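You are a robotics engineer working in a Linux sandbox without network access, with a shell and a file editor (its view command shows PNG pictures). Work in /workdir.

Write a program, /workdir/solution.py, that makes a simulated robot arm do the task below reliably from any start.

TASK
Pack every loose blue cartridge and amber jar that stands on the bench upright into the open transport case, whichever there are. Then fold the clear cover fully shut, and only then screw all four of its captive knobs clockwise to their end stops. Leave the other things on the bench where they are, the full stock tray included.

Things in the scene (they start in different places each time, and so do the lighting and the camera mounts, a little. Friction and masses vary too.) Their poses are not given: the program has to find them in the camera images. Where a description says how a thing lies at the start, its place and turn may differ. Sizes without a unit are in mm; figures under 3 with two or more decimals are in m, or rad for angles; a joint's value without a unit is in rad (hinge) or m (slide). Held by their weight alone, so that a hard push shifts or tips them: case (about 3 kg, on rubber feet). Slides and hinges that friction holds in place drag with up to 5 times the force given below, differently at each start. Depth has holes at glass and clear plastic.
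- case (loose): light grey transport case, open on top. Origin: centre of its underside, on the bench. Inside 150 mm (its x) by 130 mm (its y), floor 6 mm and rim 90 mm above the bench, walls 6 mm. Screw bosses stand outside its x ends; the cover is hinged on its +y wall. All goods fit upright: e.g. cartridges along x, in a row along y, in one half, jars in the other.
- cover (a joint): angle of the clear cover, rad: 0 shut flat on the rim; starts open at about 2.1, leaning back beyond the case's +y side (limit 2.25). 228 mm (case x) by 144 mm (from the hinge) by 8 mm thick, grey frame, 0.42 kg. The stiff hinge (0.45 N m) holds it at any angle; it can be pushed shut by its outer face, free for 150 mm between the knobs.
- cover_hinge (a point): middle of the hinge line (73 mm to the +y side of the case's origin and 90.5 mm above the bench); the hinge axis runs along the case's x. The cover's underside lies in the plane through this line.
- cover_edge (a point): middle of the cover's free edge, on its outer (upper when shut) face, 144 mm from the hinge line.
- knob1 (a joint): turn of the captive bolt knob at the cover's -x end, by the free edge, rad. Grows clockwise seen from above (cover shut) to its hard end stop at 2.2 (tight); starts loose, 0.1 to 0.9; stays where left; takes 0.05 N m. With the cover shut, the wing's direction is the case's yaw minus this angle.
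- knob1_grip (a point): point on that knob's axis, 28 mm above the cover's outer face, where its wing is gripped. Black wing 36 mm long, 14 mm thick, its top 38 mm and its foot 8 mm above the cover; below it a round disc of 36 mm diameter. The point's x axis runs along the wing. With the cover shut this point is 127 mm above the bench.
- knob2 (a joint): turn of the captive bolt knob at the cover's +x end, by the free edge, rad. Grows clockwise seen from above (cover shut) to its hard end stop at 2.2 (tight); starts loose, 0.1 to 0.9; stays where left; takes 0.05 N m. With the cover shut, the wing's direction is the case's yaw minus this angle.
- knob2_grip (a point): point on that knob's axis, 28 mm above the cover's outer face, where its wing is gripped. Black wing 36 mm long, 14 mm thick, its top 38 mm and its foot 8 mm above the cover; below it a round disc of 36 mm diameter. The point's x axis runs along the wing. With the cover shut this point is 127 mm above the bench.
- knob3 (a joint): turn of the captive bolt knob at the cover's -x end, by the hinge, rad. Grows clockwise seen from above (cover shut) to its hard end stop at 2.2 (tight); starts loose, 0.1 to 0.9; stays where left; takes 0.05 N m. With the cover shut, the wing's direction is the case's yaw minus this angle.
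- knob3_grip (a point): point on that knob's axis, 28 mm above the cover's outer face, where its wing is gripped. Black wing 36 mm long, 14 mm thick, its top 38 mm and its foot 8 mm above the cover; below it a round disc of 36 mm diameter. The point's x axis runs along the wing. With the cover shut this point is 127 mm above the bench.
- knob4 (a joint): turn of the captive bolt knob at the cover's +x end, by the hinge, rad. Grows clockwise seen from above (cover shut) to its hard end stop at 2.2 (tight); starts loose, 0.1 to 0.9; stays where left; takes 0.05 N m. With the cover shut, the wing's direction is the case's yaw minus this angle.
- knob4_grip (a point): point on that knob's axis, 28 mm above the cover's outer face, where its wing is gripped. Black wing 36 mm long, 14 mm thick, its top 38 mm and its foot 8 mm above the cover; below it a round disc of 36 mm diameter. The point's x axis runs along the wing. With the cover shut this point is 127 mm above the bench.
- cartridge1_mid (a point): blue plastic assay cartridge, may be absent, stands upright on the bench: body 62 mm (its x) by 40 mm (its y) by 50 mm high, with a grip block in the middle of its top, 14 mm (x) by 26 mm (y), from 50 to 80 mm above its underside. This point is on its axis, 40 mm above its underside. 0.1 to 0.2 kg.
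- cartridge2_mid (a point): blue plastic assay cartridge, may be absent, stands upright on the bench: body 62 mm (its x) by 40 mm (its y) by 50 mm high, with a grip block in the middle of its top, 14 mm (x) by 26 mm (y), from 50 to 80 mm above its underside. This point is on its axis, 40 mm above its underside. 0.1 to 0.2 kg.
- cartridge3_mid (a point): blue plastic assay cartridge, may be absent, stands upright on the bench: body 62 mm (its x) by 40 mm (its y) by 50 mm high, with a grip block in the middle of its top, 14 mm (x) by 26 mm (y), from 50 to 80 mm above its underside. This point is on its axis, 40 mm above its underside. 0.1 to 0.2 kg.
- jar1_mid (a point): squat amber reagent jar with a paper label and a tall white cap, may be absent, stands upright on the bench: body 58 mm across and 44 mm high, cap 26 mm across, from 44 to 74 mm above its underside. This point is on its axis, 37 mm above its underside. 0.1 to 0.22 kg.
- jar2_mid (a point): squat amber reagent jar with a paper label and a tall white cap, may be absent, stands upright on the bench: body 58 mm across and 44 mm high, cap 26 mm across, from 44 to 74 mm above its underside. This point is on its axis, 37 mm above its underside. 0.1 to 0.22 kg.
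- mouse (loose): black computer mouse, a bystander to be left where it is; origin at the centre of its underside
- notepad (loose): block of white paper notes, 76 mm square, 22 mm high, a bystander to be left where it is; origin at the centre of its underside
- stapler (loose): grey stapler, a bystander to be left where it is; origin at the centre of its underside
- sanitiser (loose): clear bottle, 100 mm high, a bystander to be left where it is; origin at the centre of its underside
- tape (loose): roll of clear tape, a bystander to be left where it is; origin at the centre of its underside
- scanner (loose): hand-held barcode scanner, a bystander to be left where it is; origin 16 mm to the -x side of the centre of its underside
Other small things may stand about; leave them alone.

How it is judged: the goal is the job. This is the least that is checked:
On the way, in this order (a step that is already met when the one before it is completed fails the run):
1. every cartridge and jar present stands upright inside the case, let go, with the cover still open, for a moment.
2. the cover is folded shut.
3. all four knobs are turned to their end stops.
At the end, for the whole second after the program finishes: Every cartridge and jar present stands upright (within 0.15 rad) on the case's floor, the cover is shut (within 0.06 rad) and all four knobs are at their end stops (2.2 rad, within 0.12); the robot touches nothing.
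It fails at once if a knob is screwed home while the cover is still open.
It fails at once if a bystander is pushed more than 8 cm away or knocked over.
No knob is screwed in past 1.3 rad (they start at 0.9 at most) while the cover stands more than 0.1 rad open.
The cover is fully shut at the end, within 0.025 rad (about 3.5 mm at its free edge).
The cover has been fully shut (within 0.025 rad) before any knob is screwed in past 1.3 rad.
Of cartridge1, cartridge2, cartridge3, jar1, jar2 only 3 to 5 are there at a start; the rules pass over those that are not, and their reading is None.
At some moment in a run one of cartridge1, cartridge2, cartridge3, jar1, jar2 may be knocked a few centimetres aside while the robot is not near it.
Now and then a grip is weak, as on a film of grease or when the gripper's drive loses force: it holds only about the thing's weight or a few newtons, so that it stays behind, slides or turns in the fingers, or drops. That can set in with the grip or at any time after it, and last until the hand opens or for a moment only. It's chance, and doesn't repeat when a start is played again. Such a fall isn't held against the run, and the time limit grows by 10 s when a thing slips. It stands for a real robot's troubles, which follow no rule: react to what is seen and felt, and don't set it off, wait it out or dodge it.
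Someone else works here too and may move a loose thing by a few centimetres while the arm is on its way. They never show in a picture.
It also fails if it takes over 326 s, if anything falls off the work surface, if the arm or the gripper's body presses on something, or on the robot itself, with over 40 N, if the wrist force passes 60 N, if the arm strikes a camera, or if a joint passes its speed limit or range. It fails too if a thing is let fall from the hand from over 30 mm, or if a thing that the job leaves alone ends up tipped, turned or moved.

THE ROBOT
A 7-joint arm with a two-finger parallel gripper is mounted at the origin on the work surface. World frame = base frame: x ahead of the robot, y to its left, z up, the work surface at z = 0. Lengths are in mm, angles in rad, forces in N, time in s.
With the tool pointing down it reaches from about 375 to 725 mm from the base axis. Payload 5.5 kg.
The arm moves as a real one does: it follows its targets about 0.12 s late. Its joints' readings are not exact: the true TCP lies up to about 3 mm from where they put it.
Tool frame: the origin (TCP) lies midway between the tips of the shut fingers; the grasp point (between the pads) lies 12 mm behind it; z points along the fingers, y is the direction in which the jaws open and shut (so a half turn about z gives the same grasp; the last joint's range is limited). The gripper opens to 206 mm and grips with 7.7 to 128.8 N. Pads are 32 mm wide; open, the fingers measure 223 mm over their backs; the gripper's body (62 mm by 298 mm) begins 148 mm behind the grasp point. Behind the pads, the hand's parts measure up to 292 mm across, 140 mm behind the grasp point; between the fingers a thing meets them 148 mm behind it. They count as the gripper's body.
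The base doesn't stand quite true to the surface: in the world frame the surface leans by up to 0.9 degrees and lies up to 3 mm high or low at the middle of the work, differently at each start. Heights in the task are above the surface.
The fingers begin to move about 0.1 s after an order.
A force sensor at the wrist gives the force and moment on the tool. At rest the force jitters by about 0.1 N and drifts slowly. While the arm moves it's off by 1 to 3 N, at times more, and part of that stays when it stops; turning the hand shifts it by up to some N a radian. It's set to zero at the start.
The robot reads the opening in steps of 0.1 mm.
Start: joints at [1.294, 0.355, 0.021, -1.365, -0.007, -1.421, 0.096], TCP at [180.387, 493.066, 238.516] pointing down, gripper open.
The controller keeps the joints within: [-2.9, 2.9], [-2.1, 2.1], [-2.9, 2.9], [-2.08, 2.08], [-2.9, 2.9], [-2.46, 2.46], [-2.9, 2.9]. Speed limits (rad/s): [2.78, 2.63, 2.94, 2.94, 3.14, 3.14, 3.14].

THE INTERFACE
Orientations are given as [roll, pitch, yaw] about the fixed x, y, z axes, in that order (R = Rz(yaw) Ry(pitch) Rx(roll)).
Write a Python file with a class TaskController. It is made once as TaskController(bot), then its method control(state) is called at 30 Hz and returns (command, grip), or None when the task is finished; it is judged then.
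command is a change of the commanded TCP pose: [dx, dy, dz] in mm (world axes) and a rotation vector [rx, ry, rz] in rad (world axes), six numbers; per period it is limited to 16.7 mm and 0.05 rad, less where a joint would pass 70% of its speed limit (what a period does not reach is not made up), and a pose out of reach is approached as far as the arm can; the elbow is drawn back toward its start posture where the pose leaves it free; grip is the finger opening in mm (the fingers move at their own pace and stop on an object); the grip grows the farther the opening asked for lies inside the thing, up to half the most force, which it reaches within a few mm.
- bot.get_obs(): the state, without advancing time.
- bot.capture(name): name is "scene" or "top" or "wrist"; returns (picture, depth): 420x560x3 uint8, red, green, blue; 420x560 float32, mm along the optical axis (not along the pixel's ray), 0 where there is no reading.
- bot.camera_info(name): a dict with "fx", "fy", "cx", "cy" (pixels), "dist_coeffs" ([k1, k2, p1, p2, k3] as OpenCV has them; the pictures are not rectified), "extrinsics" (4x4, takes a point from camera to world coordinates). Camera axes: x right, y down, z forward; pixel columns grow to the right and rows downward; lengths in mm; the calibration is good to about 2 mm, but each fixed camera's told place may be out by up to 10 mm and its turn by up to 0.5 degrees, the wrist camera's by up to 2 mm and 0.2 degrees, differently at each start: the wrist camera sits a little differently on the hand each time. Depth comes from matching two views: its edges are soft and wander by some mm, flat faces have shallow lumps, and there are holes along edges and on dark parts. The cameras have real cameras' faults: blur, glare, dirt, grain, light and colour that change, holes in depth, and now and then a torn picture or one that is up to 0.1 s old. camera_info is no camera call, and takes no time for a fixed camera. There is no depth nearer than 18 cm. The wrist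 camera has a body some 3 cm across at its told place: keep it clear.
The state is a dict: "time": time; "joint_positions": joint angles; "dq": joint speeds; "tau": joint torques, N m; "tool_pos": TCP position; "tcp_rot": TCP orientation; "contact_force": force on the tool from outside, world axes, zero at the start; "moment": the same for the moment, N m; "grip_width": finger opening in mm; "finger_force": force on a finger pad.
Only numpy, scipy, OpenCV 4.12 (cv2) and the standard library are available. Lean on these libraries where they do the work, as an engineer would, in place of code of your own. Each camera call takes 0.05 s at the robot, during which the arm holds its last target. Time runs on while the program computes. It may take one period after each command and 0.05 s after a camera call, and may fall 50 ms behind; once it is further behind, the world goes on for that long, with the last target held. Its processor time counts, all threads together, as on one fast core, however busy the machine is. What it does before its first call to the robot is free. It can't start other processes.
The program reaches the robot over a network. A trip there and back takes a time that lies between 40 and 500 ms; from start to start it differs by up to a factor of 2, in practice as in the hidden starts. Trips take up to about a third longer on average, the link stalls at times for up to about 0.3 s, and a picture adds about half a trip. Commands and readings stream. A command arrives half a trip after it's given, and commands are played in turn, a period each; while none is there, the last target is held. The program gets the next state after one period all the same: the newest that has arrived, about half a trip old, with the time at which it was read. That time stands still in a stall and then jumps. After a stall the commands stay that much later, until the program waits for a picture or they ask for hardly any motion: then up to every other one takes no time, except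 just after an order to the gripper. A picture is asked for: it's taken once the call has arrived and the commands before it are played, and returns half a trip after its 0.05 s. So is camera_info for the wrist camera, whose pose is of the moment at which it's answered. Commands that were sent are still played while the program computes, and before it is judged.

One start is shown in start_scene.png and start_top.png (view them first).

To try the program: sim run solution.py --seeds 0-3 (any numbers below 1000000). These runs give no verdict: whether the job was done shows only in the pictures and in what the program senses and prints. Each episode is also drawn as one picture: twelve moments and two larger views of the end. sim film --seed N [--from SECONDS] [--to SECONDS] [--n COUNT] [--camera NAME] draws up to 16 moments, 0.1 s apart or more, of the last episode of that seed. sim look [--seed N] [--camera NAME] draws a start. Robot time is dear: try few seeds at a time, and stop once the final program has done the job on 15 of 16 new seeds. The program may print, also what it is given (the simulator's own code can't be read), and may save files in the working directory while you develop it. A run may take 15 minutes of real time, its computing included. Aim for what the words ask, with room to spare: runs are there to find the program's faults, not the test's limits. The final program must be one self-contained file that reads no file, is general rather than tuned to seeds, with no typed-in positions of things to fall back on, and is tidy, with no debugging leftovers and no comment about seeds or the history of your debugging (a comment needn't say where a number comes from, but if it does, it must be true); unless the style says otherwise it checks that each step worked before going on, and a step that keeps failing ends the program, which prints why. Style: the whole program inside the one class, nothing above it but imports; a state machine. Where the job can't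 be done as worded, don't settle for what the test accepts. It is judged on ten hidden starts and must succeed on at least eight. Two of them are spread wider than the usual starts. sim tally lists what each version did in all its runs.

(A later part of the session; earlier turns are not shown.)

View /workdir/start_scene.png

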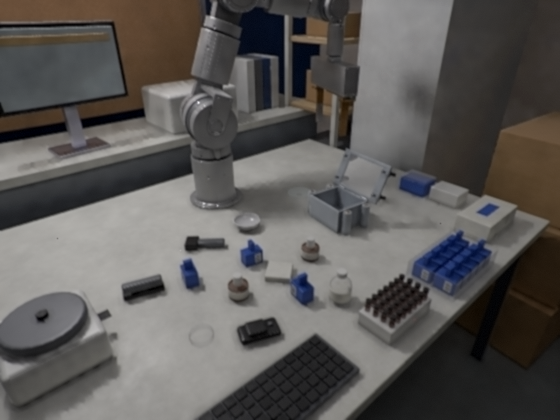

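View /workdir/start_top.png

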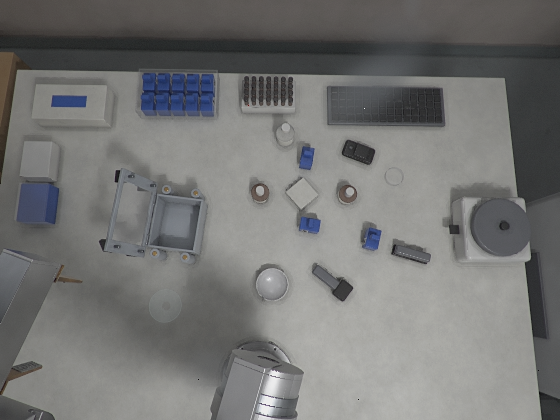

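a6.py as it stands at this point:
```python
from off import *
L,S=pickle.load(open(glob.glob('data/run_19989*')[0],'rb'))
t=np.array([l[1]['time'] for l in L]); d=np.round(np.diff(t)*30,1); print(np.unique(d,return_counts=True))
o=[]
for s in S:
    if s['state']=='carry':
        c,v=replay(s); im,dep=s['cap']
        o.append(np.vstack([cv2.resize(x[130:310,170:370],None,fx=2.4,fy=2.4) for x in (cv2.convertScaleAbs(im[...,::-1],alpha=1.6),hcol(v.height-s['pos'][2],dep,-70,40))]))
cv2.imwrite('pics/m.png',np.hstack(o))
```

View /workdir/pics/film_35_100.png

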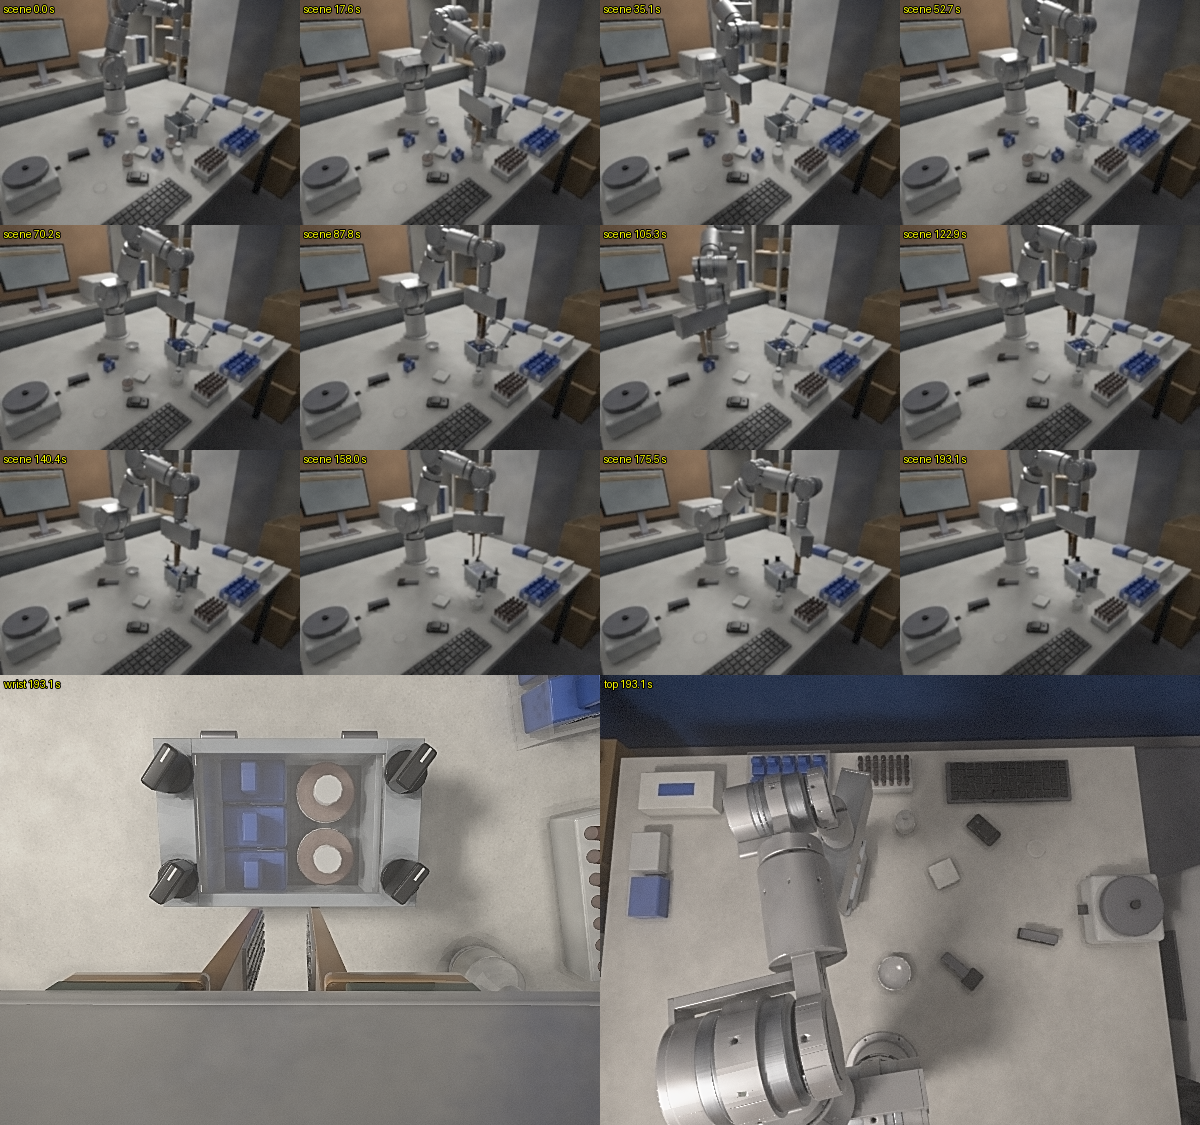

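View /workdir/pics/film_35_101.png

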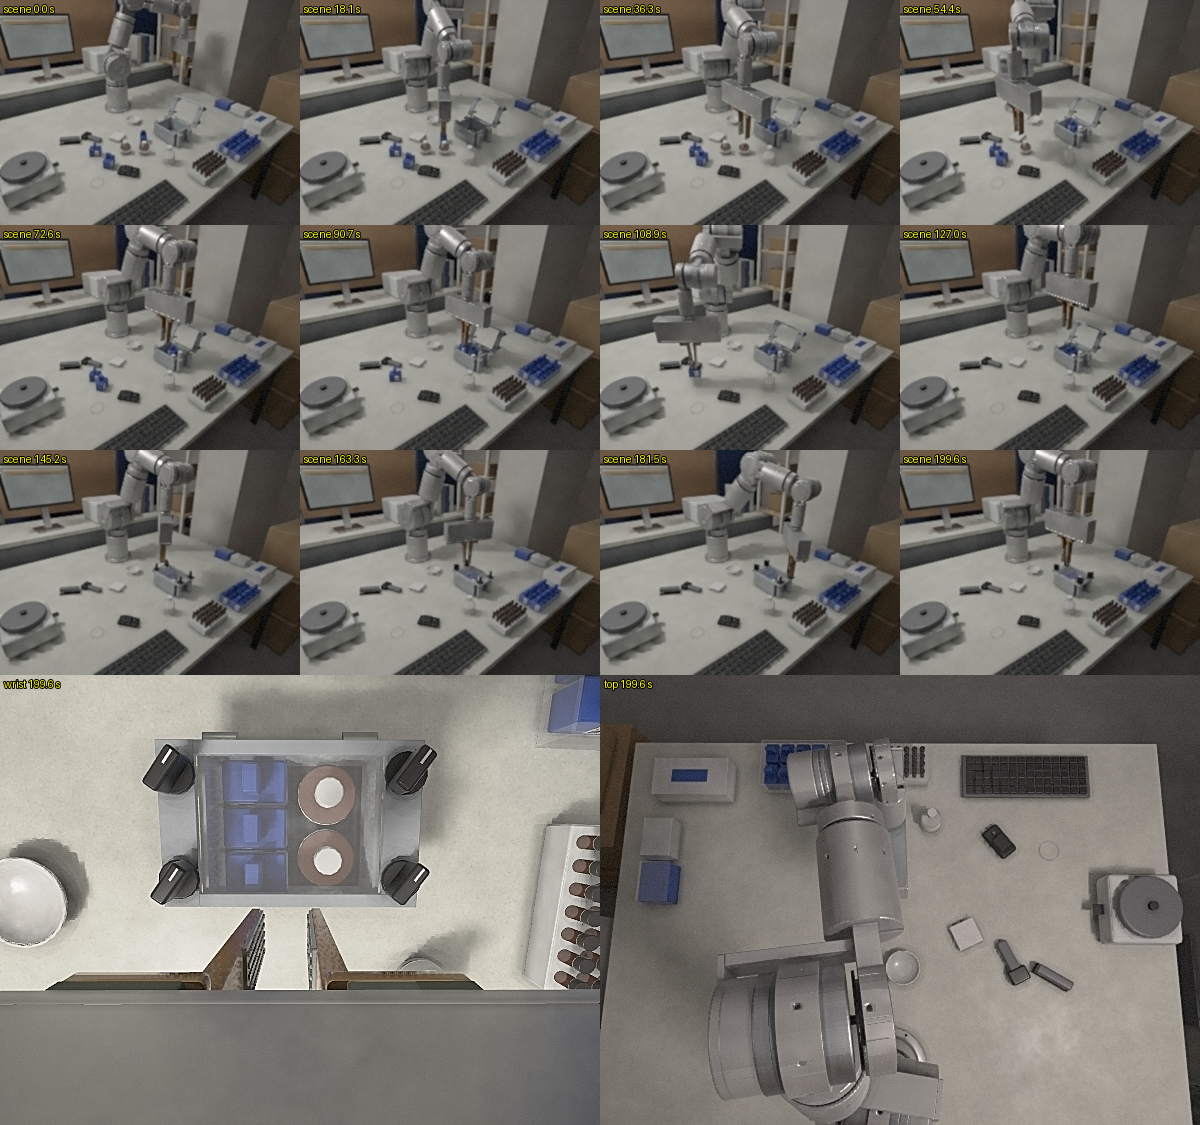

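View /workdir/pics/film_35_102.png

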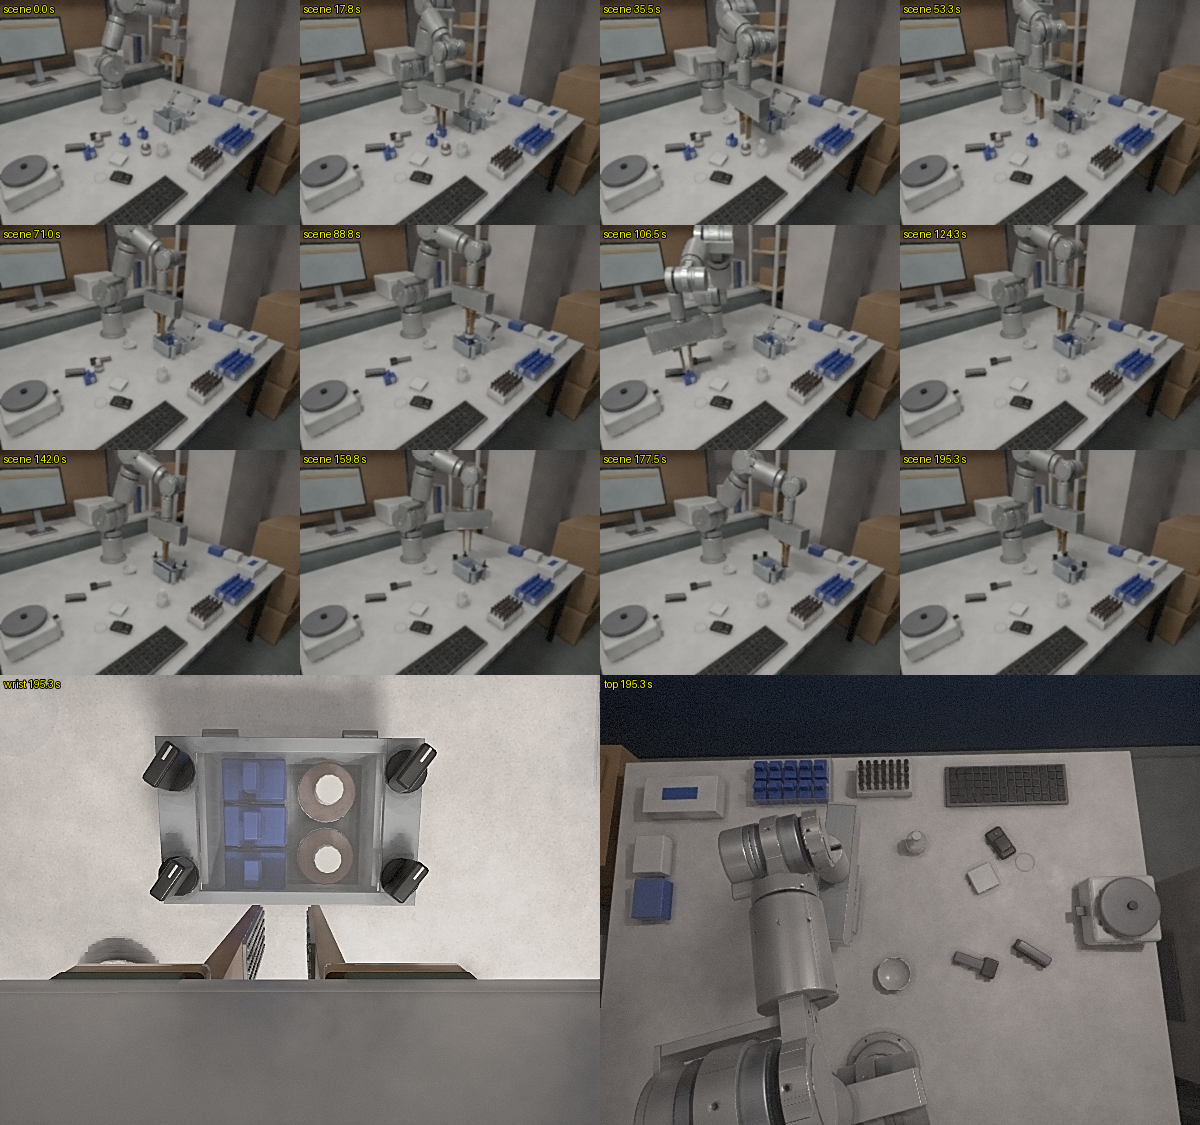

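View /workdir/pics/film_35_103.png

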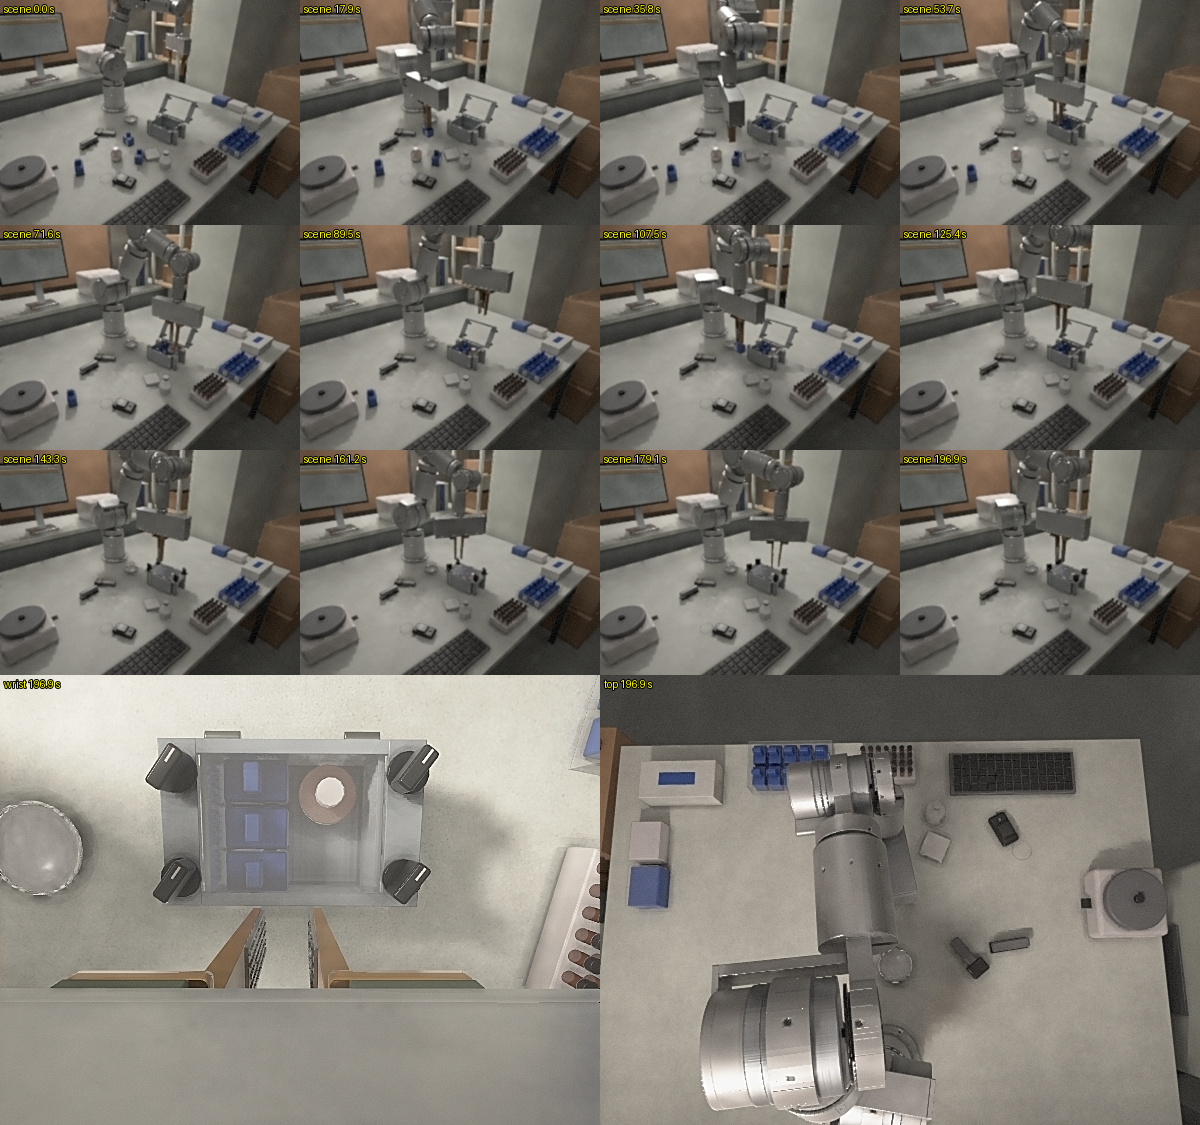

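```bash
cd /workdir && sim run solution.py --seeds 104-109
```

```text
seed 104: ran (151.63 s, 2.27 s of it while the program computed)
  peaks (forces smoothed over 0.04 s; joint_speed as a share of its limit): {'wrist_N': 28.18, 'joint_speed': 0.4}; upsets: ['cartridge2 knocked at 31.0 s']
  printed:
    [149.8 s] done: 3 things packed, cover shut, all knobs at their stops
seed 105: ran (177.73 s, 1.97 s of it while the program computed)
  peaks (forces smoothed over 0.04 s; joint_speed as a share of its limit): {'wrist_N': 25.37, 'joint_speed': 0.41}; upsets: ['cartridge1 was moved 29 mm at 12.0 s', 'cartridge3 knocked at 31.1 s']
  printed:
    [176.0 s] done: 4 things packed, cover shut, all knobs at their stops
seed 106: ran (177.19 s, 2.11 s of it while the program computed)
  peaks (forces smoothed over 0.04 s; joint_speed as a share of its limit): {'wrist_N': 27.58, 'joint_speed': 0.4}; upsets: ['cartridge2 knocked at 48.1 s']
  printed:
    [175.5 s] done: 4 things packed, cover shut, all knobs at their stops
seed 107: ran (157.67 s, 1.83 s of it while the program computed)
  peaks (forces smoothed over 0.04 s; joint_speed as a share of its limit): {'wrist_N': 26.2, 'joint_speed': 0.42}; upsets: ['jar1 knocked at 57.4 s']
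  printed:
    [155.9 s] done: 3 things packed, cover shut, all knobs at their stops
seed 108: ran (186.61 s, 2.92 s of it while the program computed)
  peaks (forces smoothed over 0.04 s; joint_speed as a share of its limit): {'wrist_N': 26.2, 'joint_speed': 0.42}; upsets: ['cartridge1 was moved 27 mm at 12.2 s', 'cartridge2 knocked at 57.6 s']
  printed:
    [ 67.9 s] the hand does not hold the thing; trying again
    [184.9 s] done: 4 things packed, cover shut, all knobs at their stops
seed 109: ran (173.93 s, 2.47 s of it while the program computed)
  peaks (forces smoothed over 0.04 s; joint_speed as a share of its limit): {'wrist_N': 24.49, 'joint_speed': 0.45}
  printed:
    [172.2 s] done: 4 things packed, cover shut, all knobs at their stops
seed 104 drawn, picture: /workdir/pics/film_41_104.png
seed 105 drawn, picture: /workdir/pics/film_41_105.png
seed 106 drawn, picture: /workdir/pics/film_41_106.png
seed 107 drawn, picture: /workdir/pics/film_41_107.png
seed 108 drawn, picture: /workdir/pics/film_41_108.png
seed 109 drawn, picture: /workdir/pics/film_41_109.png
6 run
```

```bash
cd /workdir && cat > mont.py <<'EOF'
import sys,glob,cv2,numpy as np
rows=[]
for s in sys.argv[1:]:
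    im=cv2.imread(sorted(glob.glob(f'pics/film_*_{s}.png'))[-1])
    a=cv2.resize(im[:225,:300],(480,360)); b=cv2.resize(im[450:675,900:],(480,360)); c=cv2.resize(im[675:,:600],(480,360))
    r=np.hstack([a,b,c]); cv2.putText(r,s,(200,30),0,1,(0,255,255),2); rows.append(r)
cv2.imwrite('pics/m.png',np.vstack(rows))
EOF
python3 mont.py 104 105 106; cp pics/m.png pics/m1.png; python3 mont.py 107 108 109; sim film --seed 108 --from 56 --to 74 --n 16 --camera wrist; sim tally | tail -2
```

View /workdir/pics/m1.png

View /workdir/pics/m.png

```text
picture: /workdir/pics/part_2_108.png
version 10, dev.py: 2 runs, on seeds 11-12; peak wrist force 30 N, highest fall 90 mm, largest shift of a thing to be left alone 0 mm
version 11, solution.py as it stands: 10 runs, on seeds 100-109; peak wrist force 30 N, highest fall 0 mm, largest shift of a thing to be left alone 0 mm
```

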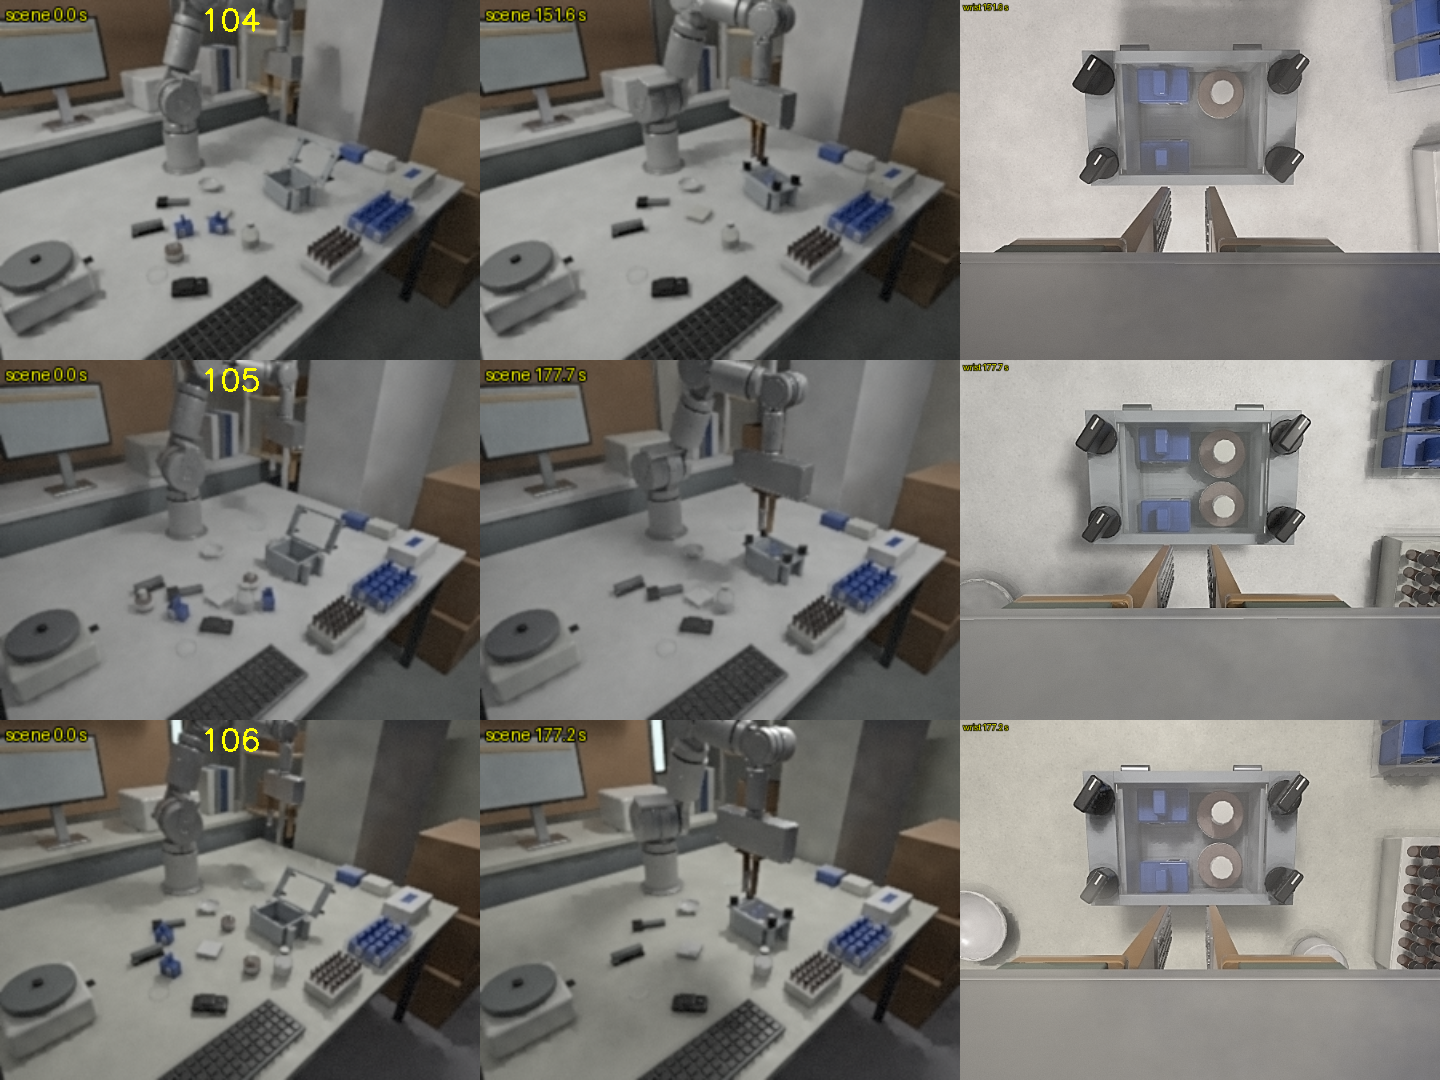

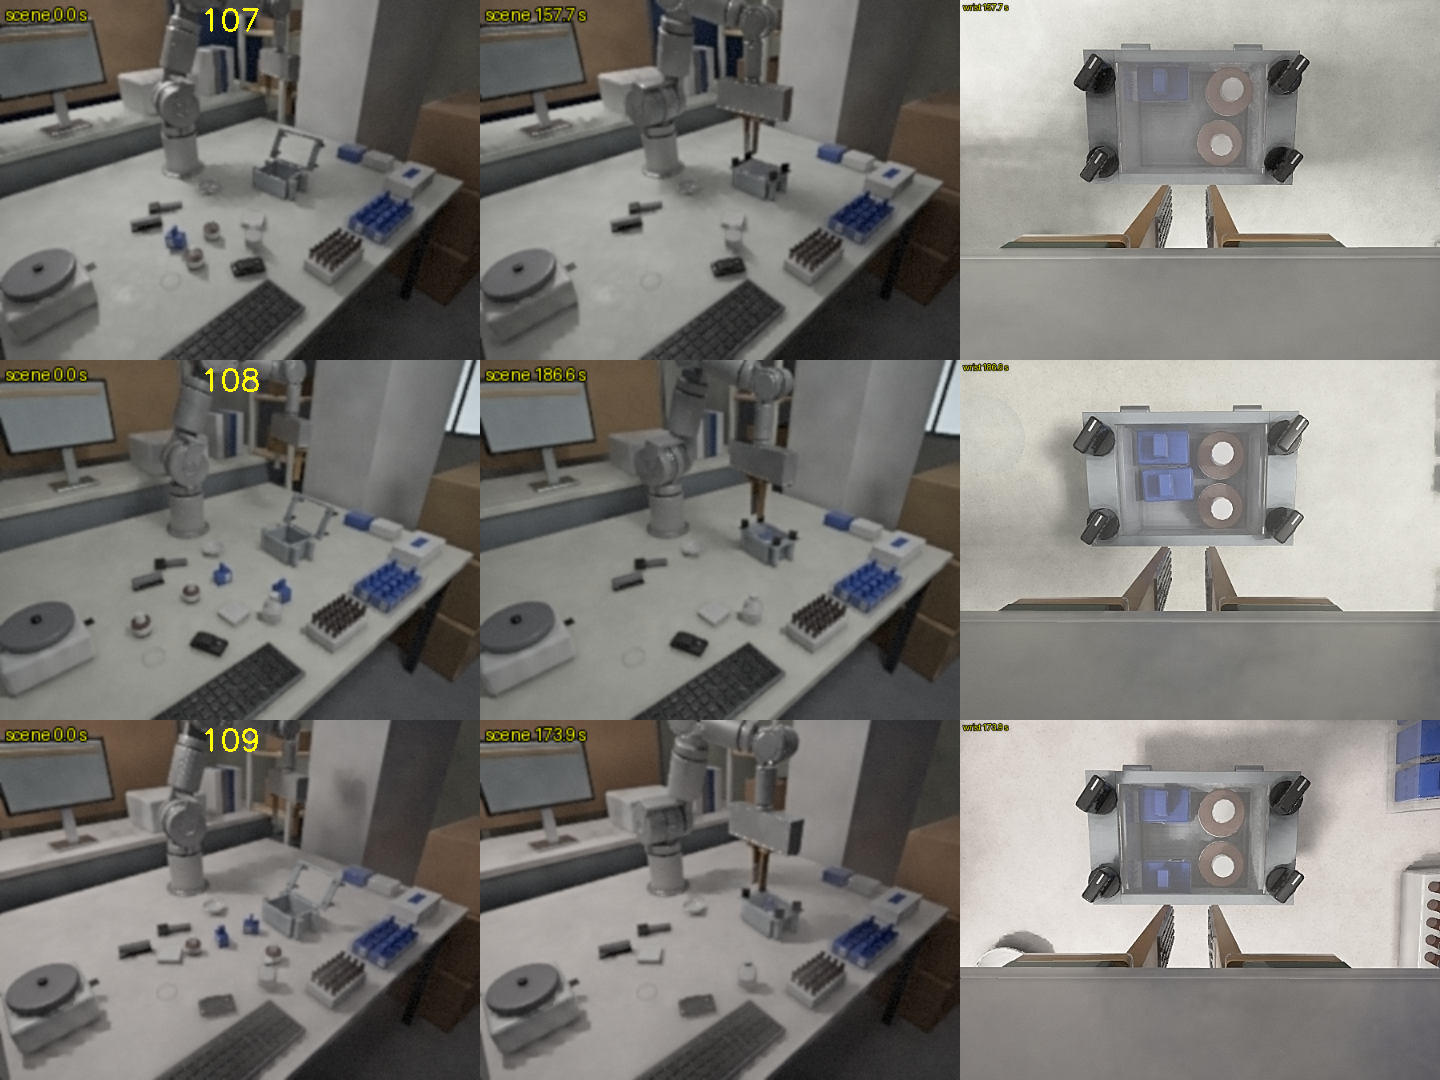

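View /workdir/pics/part_2_108.png

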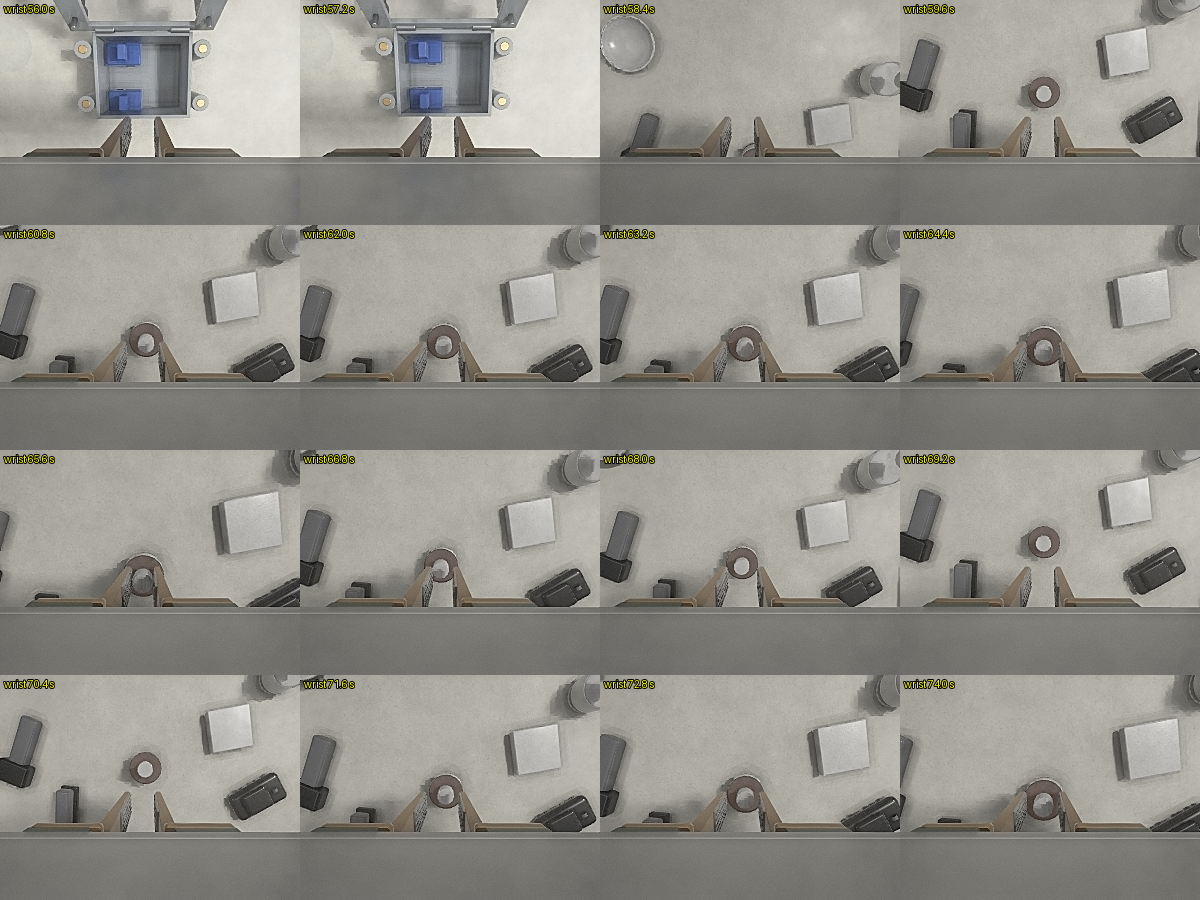

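```bash
cd /workdir && sim film --seed 108 --from 64.8 --to 67.0 --n 16 --camera wrist; sim run solution.py --seeds 110-115
```

```text
picture: /workdir/pics/part_3_108.png
seed 110: ran (199.8 s, 3.24 s of it while the program computed)
  peaks (forces smoothed over 0.04 s; joint_speed as a share of its limit): {'wrist_N': 26.25, 'joint_speed': 0.4}; upsets: ['cartridge3 knocked at 52.1 s']
  printed:
    [198.1 s] done: 5 things packed, cover shut, all knobs at their stops
seed 111: ran (154.18 s, 1.83 s of it while the program computed)
  peaks (forces smoothed over 0.04 s; joint_speed as a share of its limit): {'wrist_N': 26.81, 'joint_speed': 0.41}; upsets: ['cartridge2 knocked at 13.7 s']
  printed:
    [152.4 s] done: 3 things packed, cover shut, all knobs at their stops
seed 112: ran (151.52 s, 2.11 s of it while the program computed)
  peaks (forces smoothed over 0.04 s; joint_speed as a share of its limit): {'wrist_N': 28.95, 'joint_speed': 0.4}; upsets: ['cartridge1 knocked at 57.4 s']
  printed:
    [149.7 s] done: 3 things packed, cover shut, all knobs at their stops
seed 113: ran (196.11 s, 2.5 s of it while the program computed)
  peaks (forces smoothed over 0.04 s; joint_speed as a share of its limit): {'wrist_N': 23.64, 'joint_speed': 0.41}
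  printed:
    [194.2 s] done: 5 things packed, cover shut, all knobs at their stops
seed 114: ran (165.92 s, 2.38 s of it while the program computed)
  peaks (forces smoothed over 0.04 s; joint_speed as a share of its limit): {'wrist_N': 22.87, 'joint_speed': 0.41}; upsets: ['cartridge1 knocked at 9.5 s']
  printed:
    [164.2 s] done: 3 things packed, cover shut, all knobs at their stops
seed 115: ran (203.47 s, 3.11 s of it while the program computed)
  peaks (forces smoothed over 0.04 s; joint_speed as a share of its limit): {'wrist_N': 26.84, 'joint_speed': 0.38}; upsets: ['cartridge1 knocked at 54.4 s']
  printed:
    [201.7 s] done: 5 things packed, cover shut, all knobs at their stops
seed 110 drawn, picture: /workdir/pics/film_47_110.png
seed 111 drawn, picture: /workdir/pics/film_47_111.png
seed 112 drawn, picture: /workdir/pics/film_47_112.png
seed 113 drawn, picture: /workdir/pics/film_47_113.png
seed 114 drawn, picture: /workdir/pics/film_47_114.png
seed 115 drawn, picture: /workdir/pics/film_47_115.png
6 run
```

```bash
cd /workdir && python3 mont.py 110 111 112; cp pics/m.png pics/m1.png; python3 mont.py 113 114 115; sim tally | tail -1; grep -nE "open\(|pickle|seed|np\.save|imwrite" solution.py
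```

View /workdir/pics/m1.png

View /workdir/pics/m.png

View /workdir/pics/part_3_108.png

```text
version 11, solution.py as it stands: 16 runs, on seeds 100-115; peak wrist force 30 N, highest fall 0 mm, largest shift of a thing to be left alone 0 mm
```

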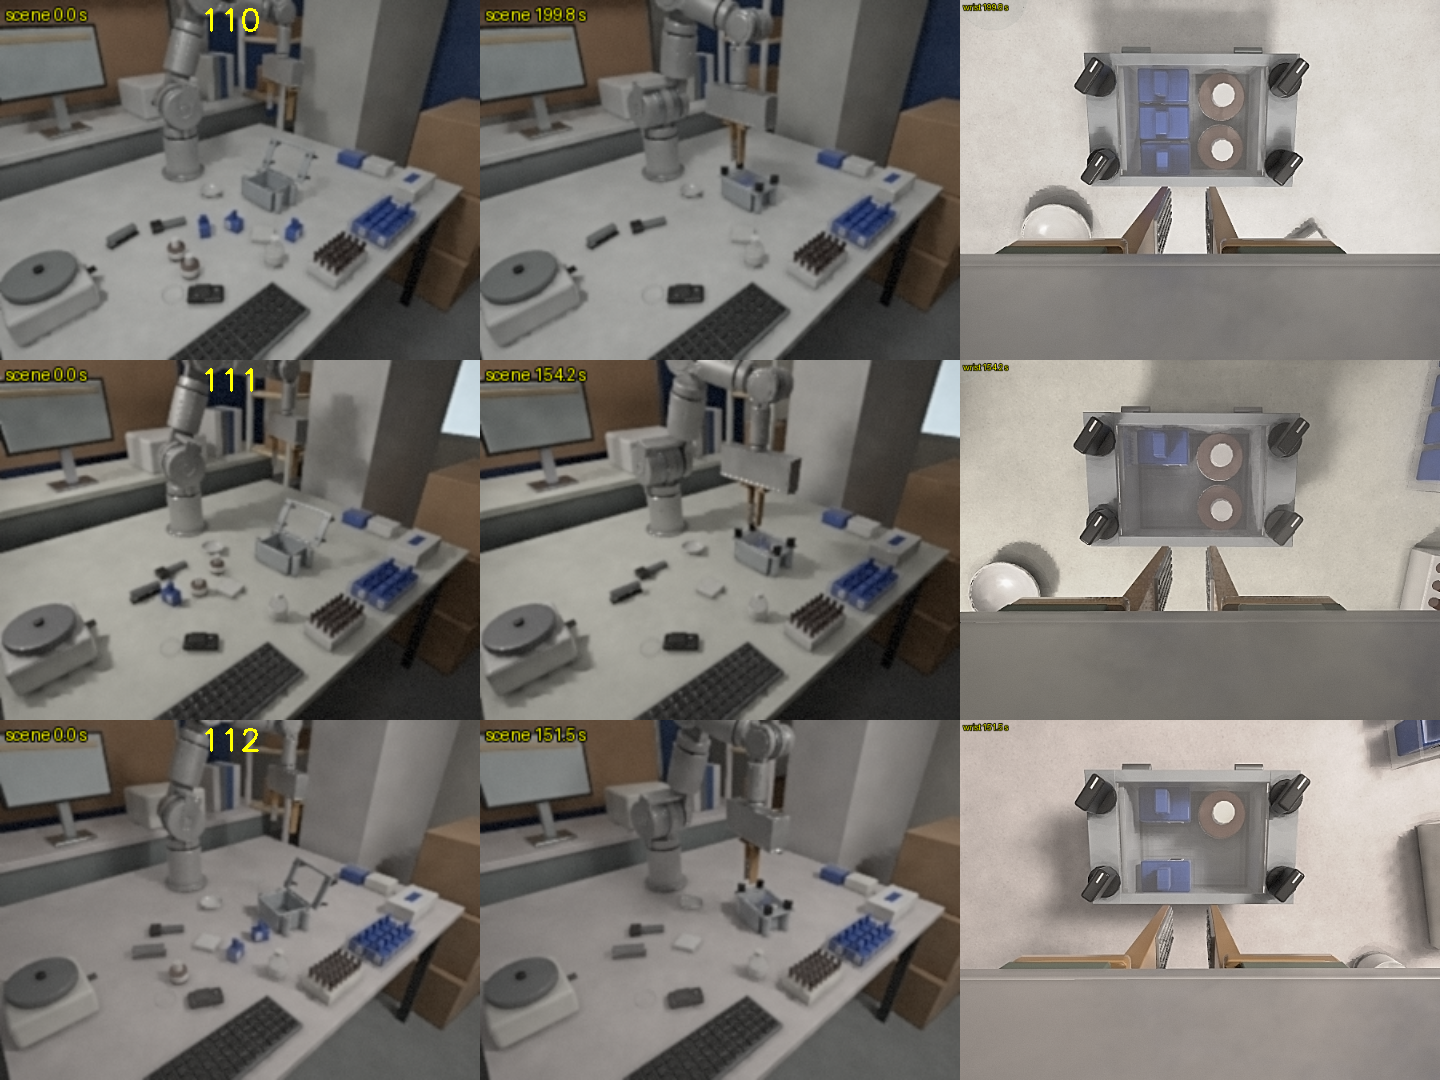

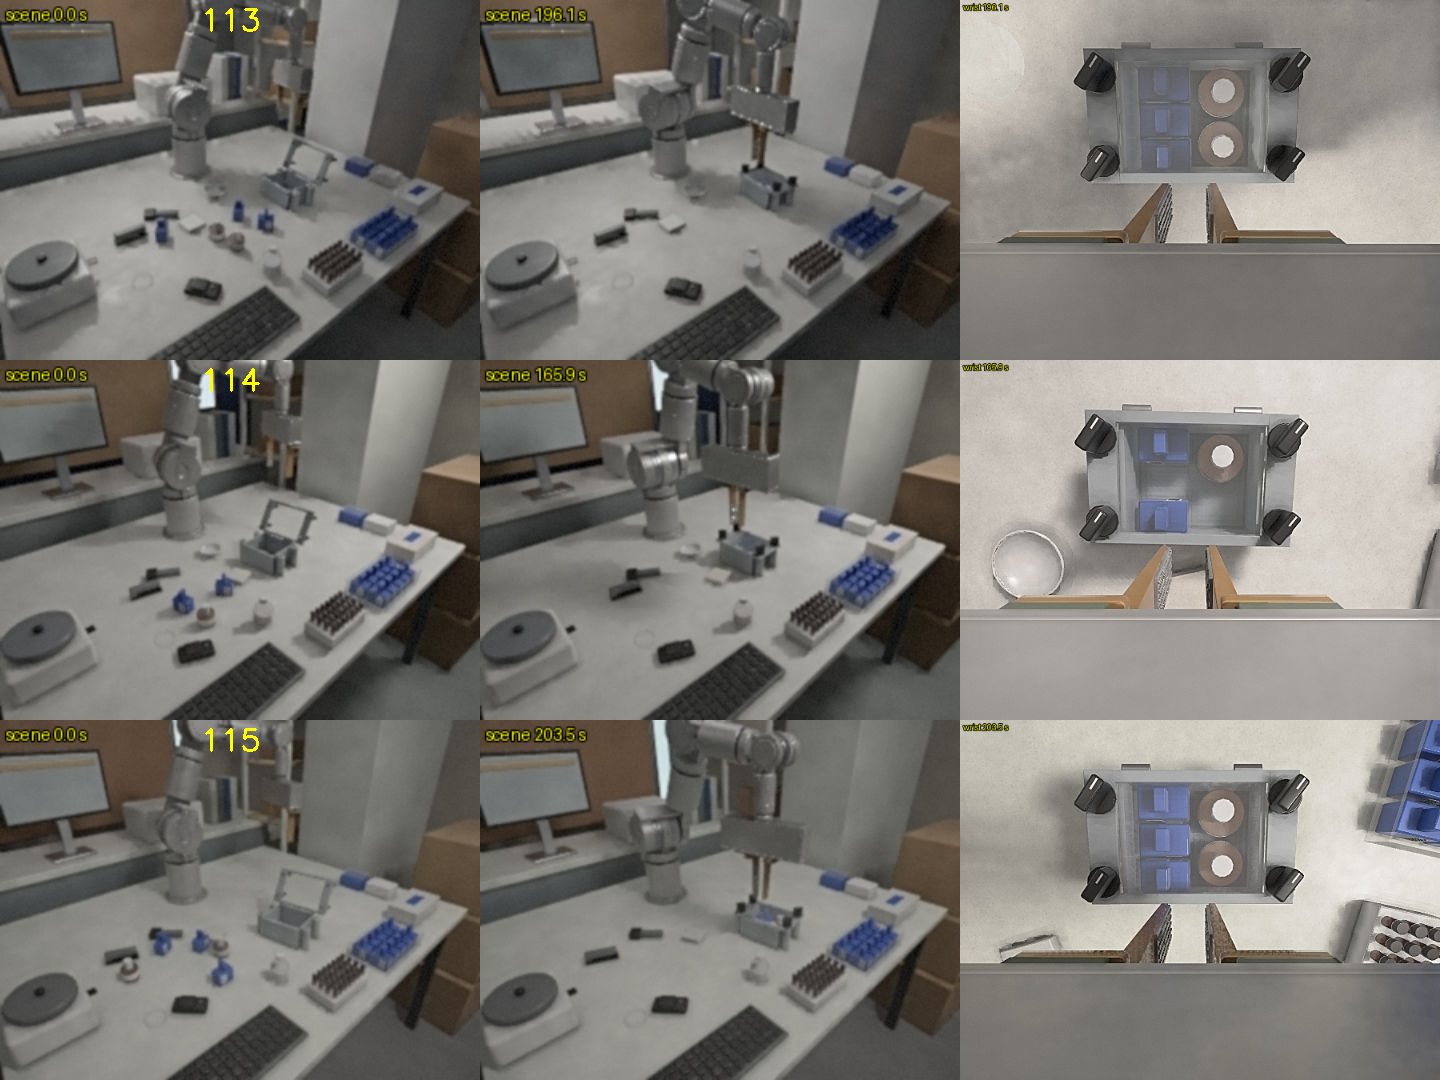

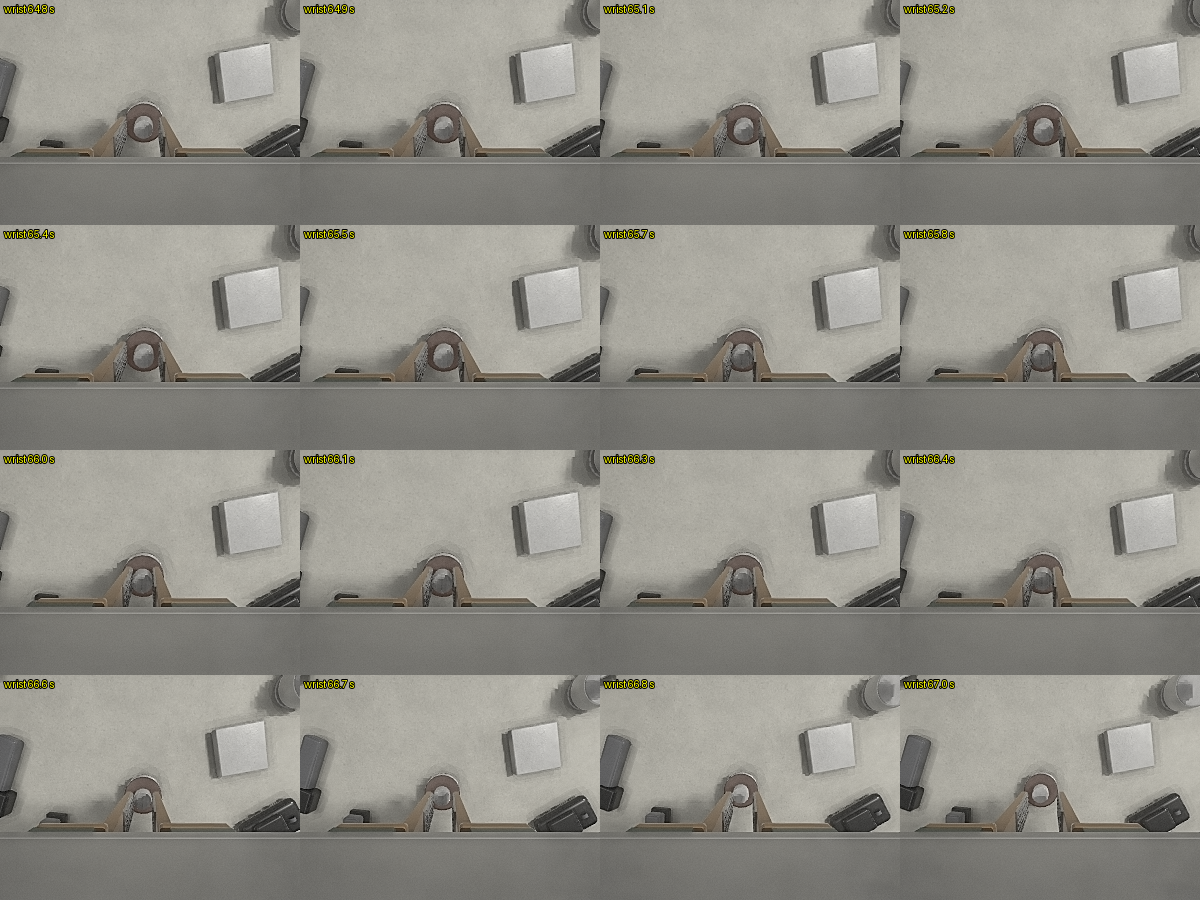

